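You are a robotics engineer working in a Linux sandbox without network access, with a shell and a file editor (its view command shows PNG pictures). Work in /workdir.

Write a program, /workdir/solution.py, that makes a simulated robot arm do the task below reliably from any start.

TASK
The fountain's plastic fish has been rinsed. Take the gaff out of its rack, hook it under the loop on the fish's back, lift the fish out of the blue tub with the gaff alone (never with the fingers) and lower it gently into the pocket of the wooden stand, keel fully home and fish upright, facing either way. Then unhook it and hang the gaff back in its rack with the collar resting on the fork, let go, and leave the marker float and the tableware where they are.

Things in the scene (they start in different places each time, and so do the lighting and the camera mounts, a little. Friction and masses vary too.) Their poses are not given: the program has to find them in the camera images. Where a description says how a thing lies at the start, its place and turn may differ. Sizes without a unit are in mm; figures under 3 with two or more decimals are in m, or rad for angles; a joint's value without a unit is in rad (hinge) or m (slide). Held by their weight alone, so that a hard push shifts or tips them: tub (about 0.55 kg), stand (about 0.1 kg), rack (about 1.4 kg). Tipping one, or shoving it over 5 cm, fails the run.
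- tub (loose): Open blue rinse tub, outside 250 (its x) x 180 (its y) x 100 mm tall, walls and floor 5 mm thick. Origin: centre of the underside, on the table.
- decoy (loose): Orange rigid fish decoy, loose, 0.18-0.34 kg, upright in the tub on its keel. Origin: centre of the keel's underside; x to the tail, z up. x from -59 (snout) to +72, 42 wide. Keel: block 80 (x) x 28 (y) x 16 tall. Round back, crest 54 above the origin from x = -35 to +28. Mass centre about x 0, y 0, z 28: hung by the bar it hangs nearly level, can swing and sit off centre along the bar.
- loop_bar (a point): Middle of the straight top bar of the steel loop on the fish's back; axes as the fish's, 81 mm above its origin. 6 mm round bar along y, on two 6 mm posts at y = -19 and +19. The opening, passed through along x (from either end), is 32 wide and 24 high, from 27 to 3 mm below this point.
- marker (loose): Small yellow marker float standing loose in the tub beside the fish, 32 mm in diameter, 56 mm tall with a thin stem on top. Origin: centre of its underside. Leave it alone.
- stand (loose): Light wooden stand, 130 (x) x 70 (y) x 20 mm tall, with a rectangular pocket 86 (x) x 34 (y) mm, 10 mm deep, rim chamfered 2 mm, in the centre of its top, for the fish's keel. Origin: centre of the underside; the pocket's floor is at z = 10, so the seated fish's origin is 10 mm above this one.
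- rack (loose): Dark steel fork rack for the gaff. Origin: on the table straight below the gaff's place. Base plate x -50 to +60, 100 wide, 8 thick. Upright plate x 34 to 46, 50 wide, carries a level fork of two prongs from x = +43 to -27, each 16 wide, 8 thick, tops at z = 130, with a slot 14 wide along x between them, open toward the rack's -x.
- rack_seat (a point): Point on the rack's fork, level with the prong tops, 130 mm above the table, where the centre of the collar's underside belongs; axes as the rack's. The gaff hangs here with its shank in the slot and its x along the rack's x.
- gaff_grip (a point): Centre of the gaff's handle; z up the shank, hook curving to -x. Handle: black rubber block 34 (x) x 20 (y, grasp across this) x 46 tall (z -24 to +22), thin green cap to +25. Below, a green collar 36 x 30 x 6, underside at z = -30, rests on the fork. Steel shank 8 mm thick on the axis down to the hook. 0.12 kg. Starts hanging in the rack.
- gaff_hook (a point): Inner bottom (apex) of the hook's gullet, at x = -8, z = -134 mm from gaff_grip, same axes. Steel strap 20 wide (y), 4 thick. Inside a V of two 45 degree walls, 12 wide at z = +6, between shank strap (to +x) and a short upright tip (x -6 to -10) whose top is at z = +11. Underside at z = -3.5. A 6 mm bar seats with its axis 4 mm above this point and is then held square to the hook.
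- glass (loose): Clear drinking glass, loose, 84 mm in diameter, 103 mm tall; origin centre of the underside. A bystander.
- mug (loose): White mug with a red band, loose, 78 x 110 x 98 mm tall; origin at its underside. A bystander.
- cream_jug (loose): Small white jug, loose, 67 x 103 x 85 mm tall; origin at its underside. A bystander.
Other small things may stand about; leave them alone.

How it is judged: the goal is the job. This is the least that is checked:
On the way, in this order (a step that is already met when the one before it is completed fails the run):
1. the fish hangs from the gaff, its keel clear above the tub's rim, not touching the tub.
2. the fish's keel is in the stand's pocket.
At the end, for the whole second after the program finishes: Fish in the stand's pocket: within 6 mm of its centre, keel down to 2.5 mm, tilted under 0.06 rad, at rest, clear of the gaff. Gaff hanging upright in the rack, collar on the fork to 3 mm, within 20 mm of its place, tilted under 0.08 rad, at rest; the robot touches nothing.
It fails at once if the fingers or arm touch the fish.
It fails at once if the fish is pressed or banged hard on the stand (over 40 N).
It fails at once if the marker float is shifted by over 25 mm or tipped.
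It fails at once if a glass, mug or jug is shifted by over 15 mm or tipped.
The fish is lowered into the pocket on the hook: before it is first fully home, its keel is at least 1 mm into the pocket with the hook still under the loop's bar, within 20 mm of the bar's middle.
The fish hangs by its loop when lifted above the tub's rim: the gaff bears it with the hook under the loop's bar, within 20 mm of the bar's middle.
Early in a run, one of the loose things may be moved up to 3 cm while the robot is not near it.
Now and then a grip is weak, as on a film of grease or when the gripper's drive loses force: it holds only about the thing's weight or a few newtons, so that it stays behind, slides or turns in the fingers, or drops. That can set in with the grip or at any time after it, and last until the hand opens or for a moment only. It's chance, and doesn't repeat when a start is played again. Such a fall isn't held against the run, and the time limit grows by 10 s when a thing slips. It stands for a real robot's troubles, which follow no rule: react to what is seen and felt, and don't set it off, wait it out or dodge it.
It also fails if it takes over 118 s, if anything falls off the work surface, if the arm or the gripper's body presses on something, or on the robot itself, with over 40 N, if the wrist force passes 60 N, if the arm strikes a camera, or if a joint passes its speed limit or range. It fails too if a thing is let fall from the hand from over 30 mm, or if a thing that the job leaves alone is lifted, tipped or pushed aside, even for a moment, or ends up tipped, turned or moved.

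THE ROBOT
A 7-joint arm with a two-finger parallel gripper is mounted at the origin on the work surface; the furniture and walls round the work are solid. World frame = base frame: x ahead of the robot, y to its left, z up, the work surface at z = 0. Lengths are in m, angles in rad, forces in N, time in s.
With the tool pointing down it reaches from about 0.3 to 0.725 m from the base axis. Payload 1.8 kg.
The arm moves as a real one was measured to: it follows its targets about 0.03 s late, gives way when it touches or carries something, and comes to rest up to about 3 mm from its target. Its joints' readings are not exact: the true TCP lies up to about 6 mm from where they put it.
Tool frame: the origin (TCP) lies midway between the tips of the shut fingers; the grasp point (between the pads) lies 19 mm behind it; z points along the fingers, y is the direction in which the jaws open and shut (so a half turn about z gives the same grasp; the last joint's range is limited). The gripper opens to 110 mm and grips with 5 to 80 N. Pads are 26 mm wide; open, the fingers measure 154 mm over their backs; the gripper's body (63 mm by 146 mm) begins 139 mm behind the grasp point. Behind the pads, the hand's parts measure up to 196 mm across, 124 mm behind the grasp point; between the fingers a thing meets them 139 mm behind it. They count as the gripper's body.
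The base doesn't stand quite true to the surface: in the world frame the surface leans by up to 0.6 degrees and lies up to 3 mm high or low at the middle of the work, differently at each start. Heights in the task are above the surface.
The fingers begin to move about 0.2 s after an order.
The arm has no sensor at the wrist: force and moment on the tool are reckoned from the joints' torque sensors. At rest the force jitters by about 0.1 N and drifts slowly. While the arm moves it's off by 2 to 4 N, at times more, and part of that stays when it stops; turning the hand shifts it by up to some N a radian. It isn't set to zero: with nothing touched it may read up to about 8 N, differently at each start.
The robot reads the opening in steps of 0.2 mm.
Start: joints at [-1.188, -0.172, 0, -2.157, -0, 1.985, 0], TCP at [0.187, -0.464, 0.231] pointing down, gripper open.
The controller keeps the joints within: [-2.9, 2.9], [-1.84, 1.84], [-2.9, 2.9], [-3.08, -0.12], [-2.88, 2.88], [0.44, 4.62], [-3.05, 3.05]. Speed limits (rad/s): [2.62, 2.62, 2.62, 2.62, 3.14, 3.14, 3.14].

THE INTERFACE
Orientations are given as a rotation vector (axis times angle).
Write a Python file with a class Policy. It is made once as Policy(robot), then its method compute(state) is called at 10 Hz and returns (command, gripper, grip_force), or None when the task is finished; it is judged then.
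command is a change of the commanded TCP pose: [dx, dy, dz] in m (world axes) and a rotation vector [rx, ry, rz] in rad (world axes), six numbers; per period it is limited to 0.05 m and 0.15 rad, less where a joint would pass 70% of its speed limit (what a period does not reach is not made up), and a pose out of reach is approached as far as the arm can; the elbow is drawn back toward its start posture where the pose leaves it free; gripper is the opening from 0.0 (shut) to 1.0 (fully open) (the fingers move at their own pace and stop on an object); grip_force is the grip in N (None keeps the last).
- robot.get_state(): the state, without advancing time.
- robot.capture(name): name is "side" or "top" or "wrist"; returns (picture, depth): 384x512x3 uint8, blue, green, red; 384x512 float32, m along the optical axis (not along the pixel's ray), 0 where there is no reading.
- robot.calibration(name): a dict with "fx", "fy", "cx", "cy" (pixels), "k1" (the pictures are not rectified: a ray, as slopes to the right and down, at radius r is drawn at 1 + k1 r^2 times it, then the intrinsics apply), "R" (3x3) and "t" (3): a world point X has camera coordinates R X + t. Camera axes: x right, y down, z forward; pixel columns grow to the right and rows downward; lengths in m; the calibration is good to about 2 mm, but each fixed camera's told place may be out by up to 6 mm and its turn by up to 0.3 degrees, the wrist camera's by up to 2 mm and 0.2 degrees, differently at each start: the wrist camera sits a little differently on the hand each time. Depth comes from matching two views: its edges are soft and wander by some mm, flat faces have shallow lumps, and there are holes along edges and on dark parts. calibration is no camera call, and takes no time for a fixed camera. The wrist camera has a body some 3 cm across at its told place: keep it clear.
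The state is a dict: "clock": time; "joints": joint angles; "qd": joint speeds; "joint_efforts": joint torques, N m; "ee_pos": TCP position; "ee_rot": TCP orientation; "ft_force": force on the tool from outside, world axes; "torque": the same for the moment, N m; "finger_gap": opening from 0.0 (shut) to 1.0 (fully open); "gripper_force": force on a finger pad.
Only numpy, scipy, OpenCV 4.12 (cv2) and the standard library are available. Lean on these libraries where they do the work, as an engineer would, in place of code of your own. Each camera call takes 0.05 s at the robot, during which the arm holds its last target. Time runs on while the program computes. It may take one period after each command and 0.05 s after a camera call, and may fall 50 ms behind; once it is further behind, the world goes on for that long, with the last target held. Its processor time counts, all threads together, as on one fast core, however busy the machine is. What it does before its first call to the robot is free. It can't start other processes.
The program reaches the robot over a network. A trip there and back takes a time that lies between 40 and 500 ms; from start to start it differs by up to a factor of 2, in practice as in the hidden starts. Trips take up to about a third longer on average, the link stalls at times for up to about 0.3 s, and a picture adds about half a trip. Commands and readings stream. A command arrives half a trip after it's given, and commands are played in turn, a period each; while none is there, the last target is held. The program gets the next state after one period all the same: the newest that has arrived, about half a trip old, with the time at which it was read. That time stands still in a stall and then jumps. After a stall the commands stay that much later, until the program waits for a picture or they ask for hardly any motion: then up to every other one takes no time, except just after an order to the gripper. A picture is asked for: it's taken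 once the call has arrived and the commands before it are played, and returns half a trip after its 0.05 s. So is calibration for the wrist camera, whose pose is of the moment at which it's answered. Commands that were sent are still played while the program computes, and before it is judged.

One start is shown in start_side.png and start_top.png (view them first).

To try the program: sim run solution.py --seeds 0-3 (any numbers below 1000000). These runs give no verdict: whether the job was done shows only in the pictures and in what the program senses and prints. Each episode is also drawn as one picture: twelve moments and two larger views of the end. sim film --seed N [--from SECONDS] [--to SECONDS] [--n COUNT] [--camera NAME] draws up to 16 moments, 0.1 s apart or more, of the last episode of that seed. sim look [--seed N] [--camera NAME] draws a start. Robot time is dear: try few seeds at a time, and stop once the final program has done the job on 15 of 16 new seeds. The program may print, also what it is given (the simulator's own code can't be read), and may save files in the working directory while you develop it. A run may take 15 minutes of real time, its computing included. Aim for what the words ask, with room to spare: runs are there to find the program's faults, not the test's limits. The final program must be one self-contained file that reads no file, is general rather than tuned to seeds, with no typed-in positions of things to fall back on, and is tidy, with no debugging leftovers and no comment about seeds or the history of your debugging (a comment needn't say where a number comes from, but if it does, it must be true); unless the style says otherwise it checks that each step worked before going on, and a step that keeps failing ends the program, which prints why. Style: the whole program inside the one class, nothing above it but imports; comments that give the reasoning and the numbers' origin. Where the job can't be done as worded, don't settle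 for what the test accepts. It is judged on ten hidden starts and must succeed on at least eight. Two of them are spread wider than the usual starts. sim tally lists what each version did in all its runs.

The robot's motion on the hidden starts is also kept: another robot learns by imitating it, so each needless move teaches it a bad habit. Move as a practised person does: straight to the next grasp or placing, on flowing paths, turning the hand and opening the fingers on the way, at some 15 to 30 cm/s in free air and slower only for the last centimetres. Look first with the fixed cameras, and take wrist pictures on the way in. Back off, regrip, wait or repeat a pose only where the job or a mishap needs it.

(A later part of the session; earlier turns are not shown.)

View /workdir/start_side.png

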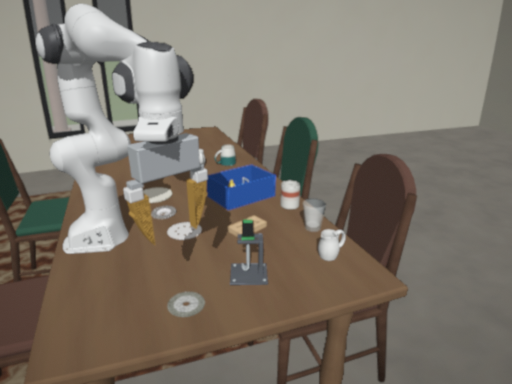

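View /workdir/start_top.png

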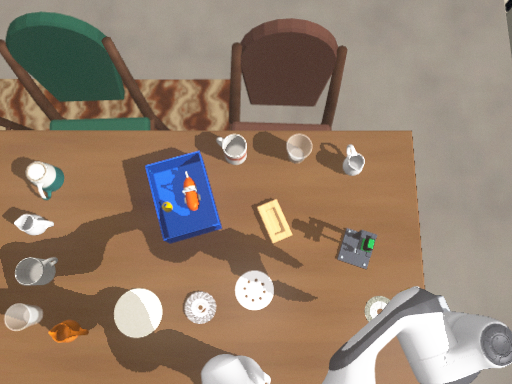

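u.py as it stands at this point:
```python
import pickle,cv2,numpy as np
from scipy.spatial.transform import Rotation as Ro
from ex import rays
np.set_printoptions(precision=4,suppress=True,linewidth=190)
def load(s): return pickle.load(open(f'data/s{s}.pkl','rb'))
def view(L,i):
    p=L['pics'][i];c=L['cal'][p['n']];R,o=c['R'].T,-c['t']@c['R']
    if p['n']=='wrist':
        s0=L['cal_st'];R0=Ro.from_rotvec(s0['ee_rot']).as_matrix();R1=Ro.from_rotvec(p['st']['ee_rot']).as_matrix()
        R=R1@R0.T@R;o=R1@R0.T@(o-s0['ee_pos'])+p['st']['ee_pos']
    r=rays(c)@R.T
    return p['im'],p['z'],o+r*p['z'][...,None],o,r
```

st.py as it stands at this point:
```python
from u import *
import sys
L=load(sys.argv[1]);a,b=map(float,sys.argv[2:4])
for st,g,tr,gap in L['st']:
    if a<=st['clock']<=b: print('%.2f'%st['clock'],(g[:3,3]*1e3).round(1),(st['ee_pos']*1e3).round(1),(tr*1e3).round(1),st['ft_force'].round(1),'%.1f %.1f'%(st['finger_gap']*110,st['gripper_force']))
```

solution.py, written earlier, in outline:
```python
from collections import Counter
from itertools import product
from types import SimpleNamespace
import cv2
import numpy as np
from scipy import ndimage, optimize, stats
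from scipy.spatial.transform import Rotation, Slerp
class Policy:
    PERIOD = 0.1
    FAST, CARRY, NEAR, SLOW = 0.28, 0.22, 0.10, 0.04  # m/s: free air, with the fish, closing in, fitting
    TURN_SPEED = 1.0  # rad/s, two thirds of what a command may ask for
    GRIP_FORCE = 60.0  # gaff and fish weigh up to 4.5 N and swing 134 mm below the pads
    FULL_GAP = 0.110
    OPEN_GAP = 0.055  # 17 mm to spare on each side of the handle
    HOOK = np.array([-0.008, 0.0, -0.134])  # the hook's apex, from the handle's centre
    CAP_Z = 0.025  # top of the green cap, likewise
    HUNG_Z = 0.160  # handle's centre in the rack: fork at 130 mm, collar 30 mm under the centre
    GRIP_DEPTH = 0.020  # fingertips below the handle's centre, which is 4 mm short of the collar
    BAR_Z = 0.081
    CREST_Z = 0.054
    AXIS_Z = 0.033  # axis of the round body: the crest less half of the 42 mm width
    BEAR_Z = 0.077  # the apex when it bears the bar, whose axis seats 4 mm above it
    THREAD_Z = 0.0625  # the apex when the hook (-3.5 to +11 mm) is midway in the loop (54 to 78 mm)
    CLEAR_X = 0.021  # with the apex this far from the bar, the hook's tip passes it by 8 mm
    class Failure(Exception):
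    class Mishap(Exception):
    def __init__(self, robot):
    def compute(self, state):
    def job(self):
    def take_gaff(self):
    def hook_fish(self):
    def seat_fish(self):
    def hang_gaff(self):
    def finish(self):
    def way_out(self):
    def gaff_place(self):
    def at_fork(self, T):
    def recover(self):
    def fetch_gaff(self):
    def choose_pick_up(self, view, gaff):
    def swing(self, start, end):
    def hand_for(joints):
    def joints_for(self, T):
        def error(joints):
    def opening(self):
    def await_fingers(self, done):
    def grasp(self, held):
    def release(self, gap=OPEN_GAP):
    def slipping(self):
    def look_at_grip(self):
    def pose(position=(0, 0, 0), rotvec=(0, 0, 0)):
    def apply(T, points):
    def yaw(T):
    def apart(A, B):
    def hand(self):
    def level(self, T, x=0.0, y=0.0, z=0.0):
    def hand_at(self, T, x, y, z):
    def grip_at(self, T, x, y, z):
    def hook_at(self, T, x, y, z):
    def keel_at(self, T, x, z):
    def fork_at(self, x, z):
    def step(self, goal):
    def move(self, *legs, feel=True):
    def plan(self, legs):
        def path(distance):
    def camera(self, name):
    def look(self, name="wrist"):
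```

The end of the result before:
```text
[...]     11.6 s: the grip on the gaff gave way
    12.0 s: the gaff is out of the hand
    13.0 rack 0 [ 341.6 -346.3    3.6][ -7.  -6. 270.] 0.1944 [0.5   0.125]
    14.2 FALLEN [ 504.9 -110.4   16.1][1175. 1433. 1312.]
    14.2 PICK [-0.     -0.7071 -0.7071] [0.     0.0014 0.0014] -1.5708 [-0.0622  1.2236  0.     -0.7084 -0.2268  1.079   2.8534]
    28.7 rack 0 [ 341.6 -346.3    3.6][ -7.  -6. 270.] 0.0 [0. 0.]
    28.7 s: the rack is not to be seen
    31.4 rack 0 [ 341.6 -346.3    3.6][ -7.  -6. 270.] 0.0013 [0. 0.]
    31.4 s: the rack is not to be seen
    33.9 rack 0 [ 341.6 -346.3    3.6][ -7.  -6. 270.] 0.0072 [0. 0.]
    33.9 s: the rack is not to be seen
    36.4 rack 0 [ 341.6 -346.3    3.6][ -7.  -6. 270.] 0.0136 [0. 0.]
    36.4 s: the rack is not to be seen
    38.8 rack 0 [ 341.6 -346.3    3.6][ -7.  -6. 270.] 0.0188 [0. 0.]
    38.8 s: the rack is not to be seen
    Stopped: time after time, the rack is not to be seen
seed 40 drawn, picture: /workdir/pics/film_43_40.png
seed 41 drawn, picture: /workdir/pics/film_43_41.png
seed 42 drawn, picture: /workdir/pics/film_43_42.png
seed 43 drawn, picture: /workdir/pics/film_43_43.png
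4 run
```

```bash
cd /workdir; python3 - <<'E'
from u import *
R=[]
for s,idx in((40,(5,6,7,8)),(41,(5,6,7,8)),(43,(7,8,9,10))):
    L=load(s);R.append(np.hstack([L['pics'][i]['im'] for i in idx]))
    for i in idx: p=L['pics'][i];print(s,i,p['st']['clock'],p['err'],p['st']['joints'],p['st']['finger_gap']*110);print(p['held'][:3] if p['held'] is not None else '')
R[2][:,-512:]=load(42)['pics'][-1]['im']
cv2.imwrite('a.png',np.vstack(R))
for s,a,b in((40,10,28),(41,32,36),(43,14,28)):
  print(s)
  for st,g,_,_ in load(s)['st'][::4]:
    if a<st['clock']<b: print('%.1f'%st['clock'],(g[:3,3]*1e3).round(),(st['ee_pos']*1e3).round(),st['joints'].round(2),st['ft_force'].round(),round(st['finger_gap']*110))
E
python3 st.py 43 4.3 5.7
```

View /workdir/pics/film_43_41.png

```text
40 5 10.0583 [ 0.0012  0.0002 -0.0005] [-0.818  -0.1881  0.0404 -2.1997  0.0111  2.0113 -0.7829] 110.06371040723982

40 6 20.775 [ 0.0076  0.028  -0.0192] [ 1.1531  0.6793 -1.8841 -2.4896  0.4632  2.5954  3.0336] 31.296742081447967
[[ 0.      0.7071 -0.7071  0.    ]
 [ 1.     -0.      0.     -0.    ]
 [-0.     -0.7071 -0.7071  0.002 ]]
40 7 22.5417 [ 0.0009  0.0004 -0.0004] [ 1.1626  0.4911 -1.7233 -2.6899  0.9869  3.2432  3.03  ] 31.296742081447967
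[[ 0.0153  0.6928 -0.721  -0.0075]
 [ 0.9992  0.016   0.0366  0.0021]
 [ 0.0369 -0.7209 -0.692  -0.0052]]
40 8 28.1583 [-0.1478 -0.0294 -0.1053] [ 0.0875  1.4919 -1.8337 -2.1389  1.5573  1.2693  3.0465] 55.03185520361991

4.37 [ 342.3 -344.6  143.7] [ 342.5 -343.6  143.1] [] [-0.9  1.3 -1.4] 55.0 0.0
4.47 [ 342.3 -344.6  143.7] [ 342.7 -343.8  143.3] [] [-0.9  1.6 -0.7] 55.0 0.0
4.57 [ 342.3 -344.6  143.7] [ 342.8 -343.7  143.4] [] [-0.7  1.7 -1. ] 55.0 0.0
4.66 [ 342.3 -344.6  143.7] [ 342.9 -343.6  143.4] [] [-0.6  1.5 -0.8] 38.0 0.0
4.77 [ 342.3 -344.6  143.7] [ 342.9 -343.7  143.5] [] [-0.9  1.3 -1.6] 17.9 60.0
4.86 [ 342.3 -344.6  144.5] [ 342.9 -343.7  143.4] [] [-0.7  1.1 -1.2] 17.9 60.0
4.96 [ 342.3 -344.6  147.5] [ 342.9 -343.7  143.5] [] [-0.8  1.4 -0.8] 18.5 25.2
5.06 [ 342.3 -344.6  152. ] [ 342.9 -343.7  143.5] [] [-0.8  1.4 -1.4] 19.3 13.4
5.16 [ 342.3 -344.6  155. ] [ 343.1 -343.9  143.9] [] [-0.6  1.7 -3.2] 19.3 13.3
5.27 [ 342.3 -344.6  155.7] [ 343.5 -344.3  147.2] [] [-0.9  1.7 -3.6] 19.3 13.3
Traceback (most recent call last):
  File "<stdin>", line 4, in <module>
  File "/workdir/u.py", line 5, in load
    def load(s): return pickle.load(open(f'data/s{s}.pkl','rb'))
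                                    ~~~~^^^^^^^^^^^^^^^^^^^^^^^
FileNotFoundError: [Errno 2] No such file or directory: 'data/s41.pkl'
```

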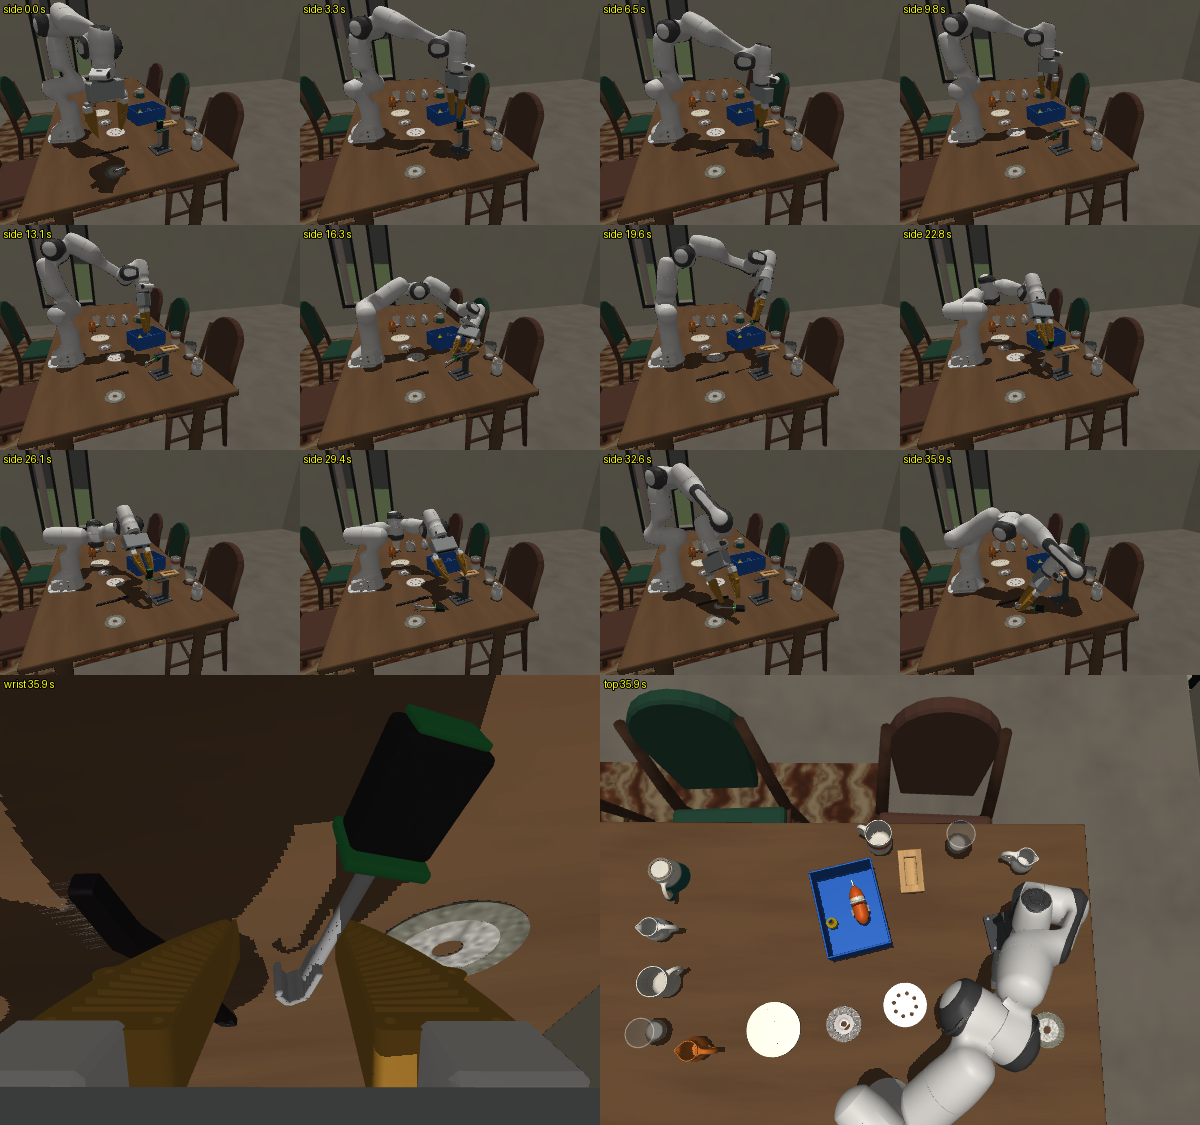

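```bash
cd /workdir; cat > t6.py <<'E'
from u import *
import solution
F=solution.Policy.hand_for
def J(q):
    T=F(q);c=[]
    for i in range(7):
        d=q.copy();d[i]+=1e-6;U=F(d);c.append(np.r_[(U-T)[:3,3],Ro.from_matrix(U[:3,:3]@T[:3,:3].T).as_rotvec()]/1e-6)
    return np.array(c).T
q0=np.array([-1.188,-.172,0,-2.157,0,1.985,0])
for s,a,b,k in((40,9,28,4),(43,14,30,6),(20,0,25,12)):
  print(s)
  for st,g,_,_ in load(s)['st'][::k]:
    q=st['joints'];n=np.linalg.svd(J(q))[2][-1];n*=np.sign(n[2])
    if a<st['clock']<b: print('%.1f'%st['clock'],(g[:3,3]*1e3).round(),(st['ee_pos']*1e3).round(),q.round(2),n.round(2),'%.2f'%(n@(q-q0)))
E
python3 t6.py
```

```text
40
9.4 [ 358. -343.  233.] [ 374. -341.  255.] [-0.81 -0.17  0.06 -2.09  0.02  1.92 -0.86] [-0.72 -0.01  0.68  0.    0.12 -0.   -0.09] -0.15
10.6 [ 353. -344.  221.] [ 352. -344.  221.] [-0.82 -0.19  0.04 -2.2   0.01  2.01 -0.78] [-0.71 -0.01  0.68  0.    0.14 -0.   -0.11] -0.15
11.0 [ 366. -342.  216.] [ 356. -344.  220.] [-0.81 -0.2   0.05 -2.22 -0.    2.04 -0.7 ] [-0.71 -0.01  0.67 -0.    0.15  0.   -0.12] -0.15
11.4 [ 389. -338.  208.] [ 376. -339.  213.] [-0.81 -0.24  0.14 -2.31 -0.12  2.17 -0.24] [-0.7  -0.03  0.66 -0.    0.2   0.02 -0.15] -0.15
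11.8 [ 411. -334.  200.] [ 396. -334.  205.] [-0.82 -0.22  0.28 -2.33 -0.31  2.22  0.35] [-0.7  -0.05  0.67 -0.01  0.19  0.05 -0.14] -0.16
12.2 [ 434. -331.  192.] [ 418. -331.  196.] [-0.81 -0.09  0.39 -2.23 -0.53  2.11  0.96] [-0.71 -0.03  0.7  -0.01  0.07  0.03 -0.05] -0.08
12.6 [ 457. -327.  184.] [ 441. -327.  187.] [-0.7   0.13  0.41 -2.02 -0.68  1.87  1.48] [-0.69  0.04  0.72  0.01 -0.09 -0.05  0.06] 0.12
13.0 [ 479. -323.  176.] [ 463. -325.  179.] [-0.52  0.38  0.31 -1.73 -0.72  1.62  1.87] [-0.62  0.08  0.73  0.03 -0.22 -0.14  0.13] 0.32
13.4 [ 502. -319.  168.] [ 485. -323.  171.] [-0.35  0.65  0.16 -1.34 -0.67  1.38  2.15] [-0.52  0.06  0.74  0.04 -0.35 -0.17  0.18] 0.48
13.8 [ 517. -317.  151.] [ 505. -322.  163.] [-0.24  1.04 -0.   -0.71 -0.58  1.07  2.28] [-0.3   0.02  0.75  0.06 -0.55 -0.13  0.16] 0.62
14.2 [ 517. -317.   77.] [ 504. -316.  128.] [-0.18  1.22 -0.26 -0.49 -0.35  1.02  2.32] [-0.22  0.04  0.72  0.18 -0.6  -0.13  0.12] 0.54
14.6 [ 489. -327.   35.] [ 492. -322.   55.] [-0.16  1.16 -0.25 -0.79 -0.33  1.24  2.42] [-0.32 -0.06  0.72  0.04 -0.57 -0.09  0.2 ] 0.21
15.0 [ 467. -335.   16.] [ 462. -333.   32.] [-0.16  1.03 -0.24 -1.09 -0.34  1.4   2.47] [-0.42 -0.08  0.7   0.03 -0.51 -0.11  0.24] 0.17
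15.4 [ 467. -335.   15.] [ 452. -336.   19.] [-0.16  1.   -0.25 -1.18 -0.35  1.47  2.48] [-0.44 -0.08  0.69  0.03 -0.5  -0.11  0.25] 0.16
15.8 [ 467. -335.   17.] [ 452. -336.   19.] [-0.16  1.   -0.25 -1.18 -0.35  1.47  2.48] [-0.44 -0.08  0.69  0.03 -0.5  -0.11  0.25] 0.16
16.2 [ 467. -335.   72.] [ 452. -336.   23.] [-0.16  0.99 -0.25 -1.18 -0.35  1.47  2.48] [-0.44 -0.08  0.69  0.03 -0.49 -0.11  0.25] 0.16
16.6 [ 467. -335.  159.] [ 452. -335.  103.] [-0.15  0.87 -0.26 -1.19 -0.37  1.37  2.43] [-0.46 -0.08  0.72  0.03 -0.44 -0.11  0.24] 0.10
17.0 [ 466. -335.  246.] [ 452. -335.  191.] [-0.14  0.79 -0.27 -1.11 -0.4   1.23  2.35] [-0.45 -0.08  0.75  0.03 -0.41 -0.11  0.22] 0.05
17.4 [ 458. -344.  293.] [ 451. -336.  273.] [-0.14  0.77 -0.3  -0.94 -0.42  1.07  2.27] [-0.41 -0.08  0.77  0.04 -0.42 -0.11  0.21] 0.05
17.8 [ 438. -366.  294.] [ 438. -355.  296.] [-0.15  0.57 -0.33 -1.14 -0.38  1.21  2.48] [-0.5  -0.08  0.77  0.03 -0.33 -0.09  0.19] -0.13
18.2 [ 416. -389.  294.] [ 416. -377.  295.] [-0.16  0.28 -0.35 -1.52 -0.36  1.49  2.81] [-0.63 -0.06  0.74  0.01 -0.18 -0.06  0.12] -0.49
18.6 [ 395. -413.  294.] [ 395. -394.  294.] [ 0.07  0.08 -0.62 -1.78 -0.39  1.71  3.02] [-0.69 -0.04  0.72  0.   -0.06 -0.02  0.04] -1.17
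19.0 [ 374. -436.  294.] [ 391. -398.  280.] [ 0.74  0.12 -1.34 -1.86 -0.33  1.81  3.05] [-0.56 -0.28  0.69  0.02 -0.28 -0.08  0.2 ] -1.36
19.4 [ 353. -459.  294.] [ 376. -418.  276.] [ 1.21  0.4  -1.97 -2.1  -0.04  2.1   3.05] [-0.48  0.45  0.31 -0.    0.56  0.02 -0.41] -2.76
19.8 [ 345. -468.  268.] [ 356. -438.  273.] [ 1.25  0.66 -2.08 -2.35  0.3   2.36  3.04] [-0.38  0.4   0.27  0.04  0.63 -0.13 -0.45] -2.39
20.2 [ 348. -468.  215.] [ 353. -439.  233.] [ 1.22  0.69 -2.   -2.45  0.41  2.49  3.03] [-0.3   0.39  0.25  0.05  0.67 -0.16 -0.47] -2.13
21.4 [ 356. -443.  193.] [ 356. -440.  195.] [ 1.15  0.68 -1.88 -2.49  0.47  2.6   3.03] [-0.22  0.39  0.21  0.06  0.7  -0.18 -0.49] -1.87
21.8 [ 355. -460.  186.] [ 357. -449.  192.] [ 1.17  0.69 -1.87 -2.57  0.64  2.75  3.05] [-0.2   0.34  0.21  0.08  0.71 -0.21 -0.5 ] -1.82
22.2 [ 354. -466.  183.] [ 354. -463.  184.] [ 1.18  0.56 -1.76 -2.68  0.95  3.15  3.04] [-0.12  0.16  0.19  0.12  0.74 -0.15 -0.58] -1.81
23.1 [ 373. -464.  177.] [ 357. -465.  182.] [ 1.16  0.49 -1.71 -2.69  0.99  3.24  3.03] [-0.1   0.07  0.18  0.13  0.74 -0.08 -0.62] -1.83
23.5 [ 407. -456.  166.] [ 387. -461.  174.] [ 1.05  0.54 -1.56 -2.62  1.06  3.22  3.03] [-0.07  0.13  0.13  0.14  0.74 -0.12 -0.62] -1.55
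23.9 [ 416. -454.  156.] [ 415. -453.  164.] [ 0.98  0.65 -1.45 -2.55  1.15  3.16  3.04] [-0.    0.26  0.03  0.13  0.73 -0.23 -0.57] -1.02
24.3 [ 416. -454.  155.] [ 415. -455.  157.] [ 0.94  0.63 -1.4  -2.54  1.16  3.19  3.03] [ 0.01  0.23  0.02  0.14  0.74 -0.2  -0.59] -1.05
24.7 [ 415. -450.  161.] [ 416. -455.  157.] [ 0.94  0.63 -1.4  -2.54  1.16  3.19  3.03] [ 0.01  0.23  0.02  0.14  0.74 -0.2  -0.59] -1.05
25.1 [ 405. -417.  216.] [ 412. -445.  177.] [ 1.07  0.75 -1.54 -2.56  1.21  3.05  3.03] [-0.02  0.4   0.01  0.11  0.69 -0.35 -0.47] -0.73
25.5 [ 401. -410.  234.] [ 402. -408.  232.] [ 1.25  1.26 -1.78 -2.61  1.35  2.54  3.05] [-0.15  0.64  0.01  0.04  0.44 -0.58 -0.17] 0.26
25.9 [ 399. -422.  234.] [ 356. -452.  237.] [ 0.91  1.83 -1.9  -2.56  1.65  1.9   3.05] [ 0.23 -0.66  0.13  0.01 -0.31  0.63 -0.04] -1.79
26.3 [ 398. -433.  234.] [ 270. -503.  251.] [ 0.57  1.83 -2.04 -2.52  1.67  1.65  3.05] [ 0.32 -0.62  0.18  0.01 -0.32  0.62 -0.05] -1.93
26.7 [ 397. -446.  234.] [ 233. -514.  217.] [ 0.26  1.82 -2.09 -2.4   1.7   1.33  3.03] [ 0.34 -0.58  0.23  0.02 -0.36  0.59 -0.07] -2.36
27.1 [ 395. -458.  234.] [ 265. -495.  147.] [ 0.18  1.77 -1.99 -2.23  1.69  1.2   3.05] [ 0.27 -0.6   0.27  0.02 -0.41  0.57 -0.06] -2.64
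27.5 [ 395. -461.  233.] [ 249. -492.  130.] [ 0.07  1.52 -1.88 -2.13  1.57  1.22  3.05] [ 0.2  -0.63  0.26  0.   -0.42  0.57 -0.  ] -2.39
43
14.9 [ 393. -117.  222.] [ 392. -117.  222.] [-0.44 -0.45  0.14 -2.44  0.07  1.99 -0.35] [-0.68 -0.04  0.61  0.    0.3  -0.02 -0.25] -0.30
15.5 [ 416. -114.  214.] [ 402. -115.  220.] [-0.44 -0.45  0.2  -2.45  0.01  2.03 -0.07] [-0.68 -0.06  0.61  0.    0.31 -0.   -0.26] -0.35
16.1 [ 450. -111.  202.] [ 434. -111.  206.] [-0.5  -0.29  0.43 -2.34 -0.22  2.01  0.73] [-0.7  -0.09  0.65 -0.01  0.22  0.04 -0.18] -0.37
16.7 [ 483. -107.  190.] [ 467. -108.  193.] [-0.43  0.08  0.51 -2.02 -0.47  1.73  1.52] [-0.69  0.03  0.72  0.01 -0.06 -0.03  0.04] -0.05
17.3 [ 516. -104.  178.] [ 500. -107.  181.] [-0.18  0.48  0.32 -1.54 -0.53  1.37  2.07] [-0.58  0.1   0.74  0.03 -0.26 -0.13  0.18] 0.31
17.9 [ 548. -101.  167.] [ 532. -106.  169.] [ 0.    0.98  0.07 -0.75 -0.41  0.97  2.4 ] [-0.33  0.04  0.77  0.05 -0.5  -0.11  0.2 ] 0.56
18.5 [559. -99.  99.] [ 516. -101.  140.] [ 0.05  1.19 -0.29 -0.47 -0.05  0.83  2.67] [-0.1  -0.29  0.63 -0.45 -0.5   0.2   0.16] -1.24
19.1 [ 522. -107.   31.] [ 501. -104.   39.] [ 0.09  1.07 -0.27 -0.95 -0.04  1.19  2.73] [-0.38 -0.09  0.73  0.   -0.5  -0.01  0.26] -0.07
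19.7 [ 506. -110.   17.] [ 466. -110.   12.] [ 0.09  0.93 -0.23 -1.27 -0.08  1.37  2.76] [-0.48 -0.09  0.7   0.01 -0.44 -0.03  0.28] -0.03
20.3 [ 506. -110.   25.] [ 465. -112.   12.] [ 0.07  0.93 -0.2  -1.27 -0.1   1.37  2.78] [-0.48 -0.08  0.7   0.01 -0.44 -0.04  0.28] 0.03
20.9 [ 506. -110.  138.] [ 466. -110.   77.] [ 0.06  0.83 -0.18 -1.27 -0.13  1.28  2.77] [-0.5  -0.07  0.72  0.01 -0.39 -0.04  0.27] 0.02
21.5 [ 506. -111.  265.] [ 465. -110.  206.] [ 0.06  0.72 -0.18 -1.13 -0.17  1.03  2.72] [-0.49 -0.05  0.76  0.02 -0.33 -0.05  0.25] 0.01
22.1 [ 476. -143.  294.] [ 452. -125.  288.] [ 0.05  0.68 -0.21 -0.99 -0.21  0.86  2.82] [-0.46 -0.06  0.79  0.02 -0.32 -0.06  0.25] 0.07
22.7 [ 434. -188.  294.] [ 413. -166.  284.] [ 0.43  0.65 -0.84 -1.28 -0.04  1.02  3.05] [-0.43 -0.28  0.73  0.   -0.32 -0.01  0.31] -0.56
23.3 [ 392. -233.  294.] [ 371. -213.  285.] [ 0.72  1.15 -1.64 -1.47  0.37  1.06  3.05] [ 0.05 -0.59  0.47 -0.05 -0.43  0.19  0.44] -0.49
23.9 [ 350. -277.  294.] [ 327. -255.  287.] [ 0.52  1.76 -2.15 -1.57  0.76  0.88  3.05] [ 0.34 -0.48  0.51 -0.08 -0.35  0.35  0.37] -1.03
24.5 [ 308. -322.  295.] [ 252. -309.  388.] [ 0.12  1.83 -2.55 -1.55  0.81  0.76  3.05] [ 0.49 -0.3   0.56 -0.08 -0.3   0.35  0.36] -1.02
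25.1 [ 272. -361.  291.] [ 160. -323.  462.] [-0.28  1.83 -2.9  -1.61  0.85  0.67  3.05] [ 0.57 -0.11  0.56 -0.09 -0.25  0.37  0.38] -0.92
25.7 [ 274. -363.  216.] [ 110. -321.  464.] [-0.34  1.83 -2.89 -1.73  0.81  0.72  3.05] [ 0.59 -0.13  0.52 -0.09 -0.22  0.38  0.4 ] -0.74
26.9 [ 147. -333.  414.] [ 113. -322.  460.] [-0.35  1.83 -2.9  -1.72  0.82  0.7   3.05] [ 0.59 -0.12  0.52 -0.09 -0.22  0.38  0.4 ] -0.75
27.5 [ 234. -356.  303.] [  94. -299.  466.] [-0.32  1.83 -2.9  -1.8   0.76  0.74  3.05] [ 0.61 -0.13  0.49 -0.09 -0.19  0.37  0.43] -0.47
28.1 [ 271. -362.  180.] [  80. -286.  461.] [-0.31  1.83 -2.9  -1.87  0.73  0.75  3.05] [ 0.62 -0.13  0.47 -0.09 -0.17  0.36  0.45] -0.30
29.4 [ 107. -297.  425.] [  85. -288.  452.] [-0.31  1.83 -2.88 -1.86  0.74  0.73  3.05] [ 0.62 -0.14  0.47 -0.09 -0.16  0.37  0.46] -0.31
20
1.8 [ 386. -436.  229.] [ 329. -443.  229.] [-1.04 -0.02  0.11 -1.99  0.    1.98 -0.17] [-0.71 -0.    0.7   0.    0.01 -0.   -0.01] -0.02
3.5 [ 549. -416.  220.] [ 544. -415.  227.] [-0.8   0.42  0.18 -1.4  -0.08  1.82 -0.47] [-0.57  0.04  0.74  0.   -0.31 -0.02  0.17] -0.11
4.7 [ 567. -419.  146.] [ 567. -420.  146.] [-0.72  0.53  0.11 -1.43 -0.06  1.96 -0.47] [-0.55  0.03  0.71  0.   -0.39 -0.02  0.21] -0.22
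6.4 [ 530. -413.  174.] [ 561. -420.  159.] [-0.69  0.51  0.06 -1.43 -0.04  1.93 -0.49] [-0.55  0.02  0.72  0.   -0.37 -0.01  0.2 ] -0.30
7.6 [ 490. -249.  263.] [ 503. -326.  268.] [-0.64  0.14  0.07 -1.69 -0.01  1.81 -0.5 ] [-0.68  0.01  0.73  0.   -0.1  -0.    0.07] -0.35
8.8 [446.  74. 251.] [457.  -3. 255.] [-0.31 -0.32  0.28 -2.22  0.09  1.9  -0.22] [-0.71 -0.06  0.64  0.    0.22 -0.02 -0.18] -0.38
10.6 [501. 133. 209.] [489. 130. 230.] [-0.06 -0.15  0.3  -2.13  0.05  1.97 -0.  ] [-0.72 -0.03  0.68  0.    0.12 -0.01 -0.09] -0.59
11.7 [480. 128. 196.] [482. 127. 185.] [ 0.05 -0.13  0.2  -2.23  0.03  2.09  0.02] [-0.71 -0.02  0.69  0.    0.11 -0.   -0.08] -0.74
13.4 [481. 127. 306.] [482. 128. 249.] [ 0.12 -0.18  0.13 -2.12  0.03  1.94  0.02] [-0.72 -0.02  0.67  0.    0.13 -0.   -0.1 ] -0.86
14.6 [520. -53. 326.] [507.  -1. 327.] [ 0.03 -0.16 -0.03 -1.9  -0.    1.73  0.11] [-0.73  0.    0.67 -0.    0.11  0.   -0.09] -0.92
16.3 [ 546. -122.  238.] [ 545. -121.  242.] [-0.12  0.01 -0.1  -1.92 -0.    1.92  0.19] [-0.71 -0.    0.71  0.   -0.01 -0.    0.  ] -0.83
18.0 [ 551. -126.  202.] [ 551. -126.  203.] [-0.16  0.05 -0.07 -1.97  0.01  2.01  0.17] [-0.7  -0.    0.71 -0.   -0.04  0.    0.03] -0.76
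19.2 [ 570. -134.  237.] [ 571. -134.  196.] [-0.18  0.12 -0.05 -1.9   0.01  2.02  0.16] [-0.69 -0.    0.72 -0.   -0.09  0.    0.06] -0.72
20.4 [ 510. -381.  270.] [ 526. -313.  268.] [-0.4   0.17 -0.15 -1.66  0.02  1.82 -0.32] [-0.67 -0.02  0.73 -0.   -0.12  0.    0.08] -0.67
22.1 [ 532. -412.  168.] [ 516. -409.  176.] [-0.57  0.36 -0.12 -1.61  0.05  1.96 -0.57] [-0.61 -0.03  0.72 -0.   -0.28  0.01  0.17] -0.59
23.3 [ 569. -418.  147.] [ 569. -417.  148.] [-0.58  0.54 -0.06 -1.41  0.03  1.94 -0.51] [-0.54 -0.02  0.71 -0.   -0.39  0.01  0.21] -0.51
```

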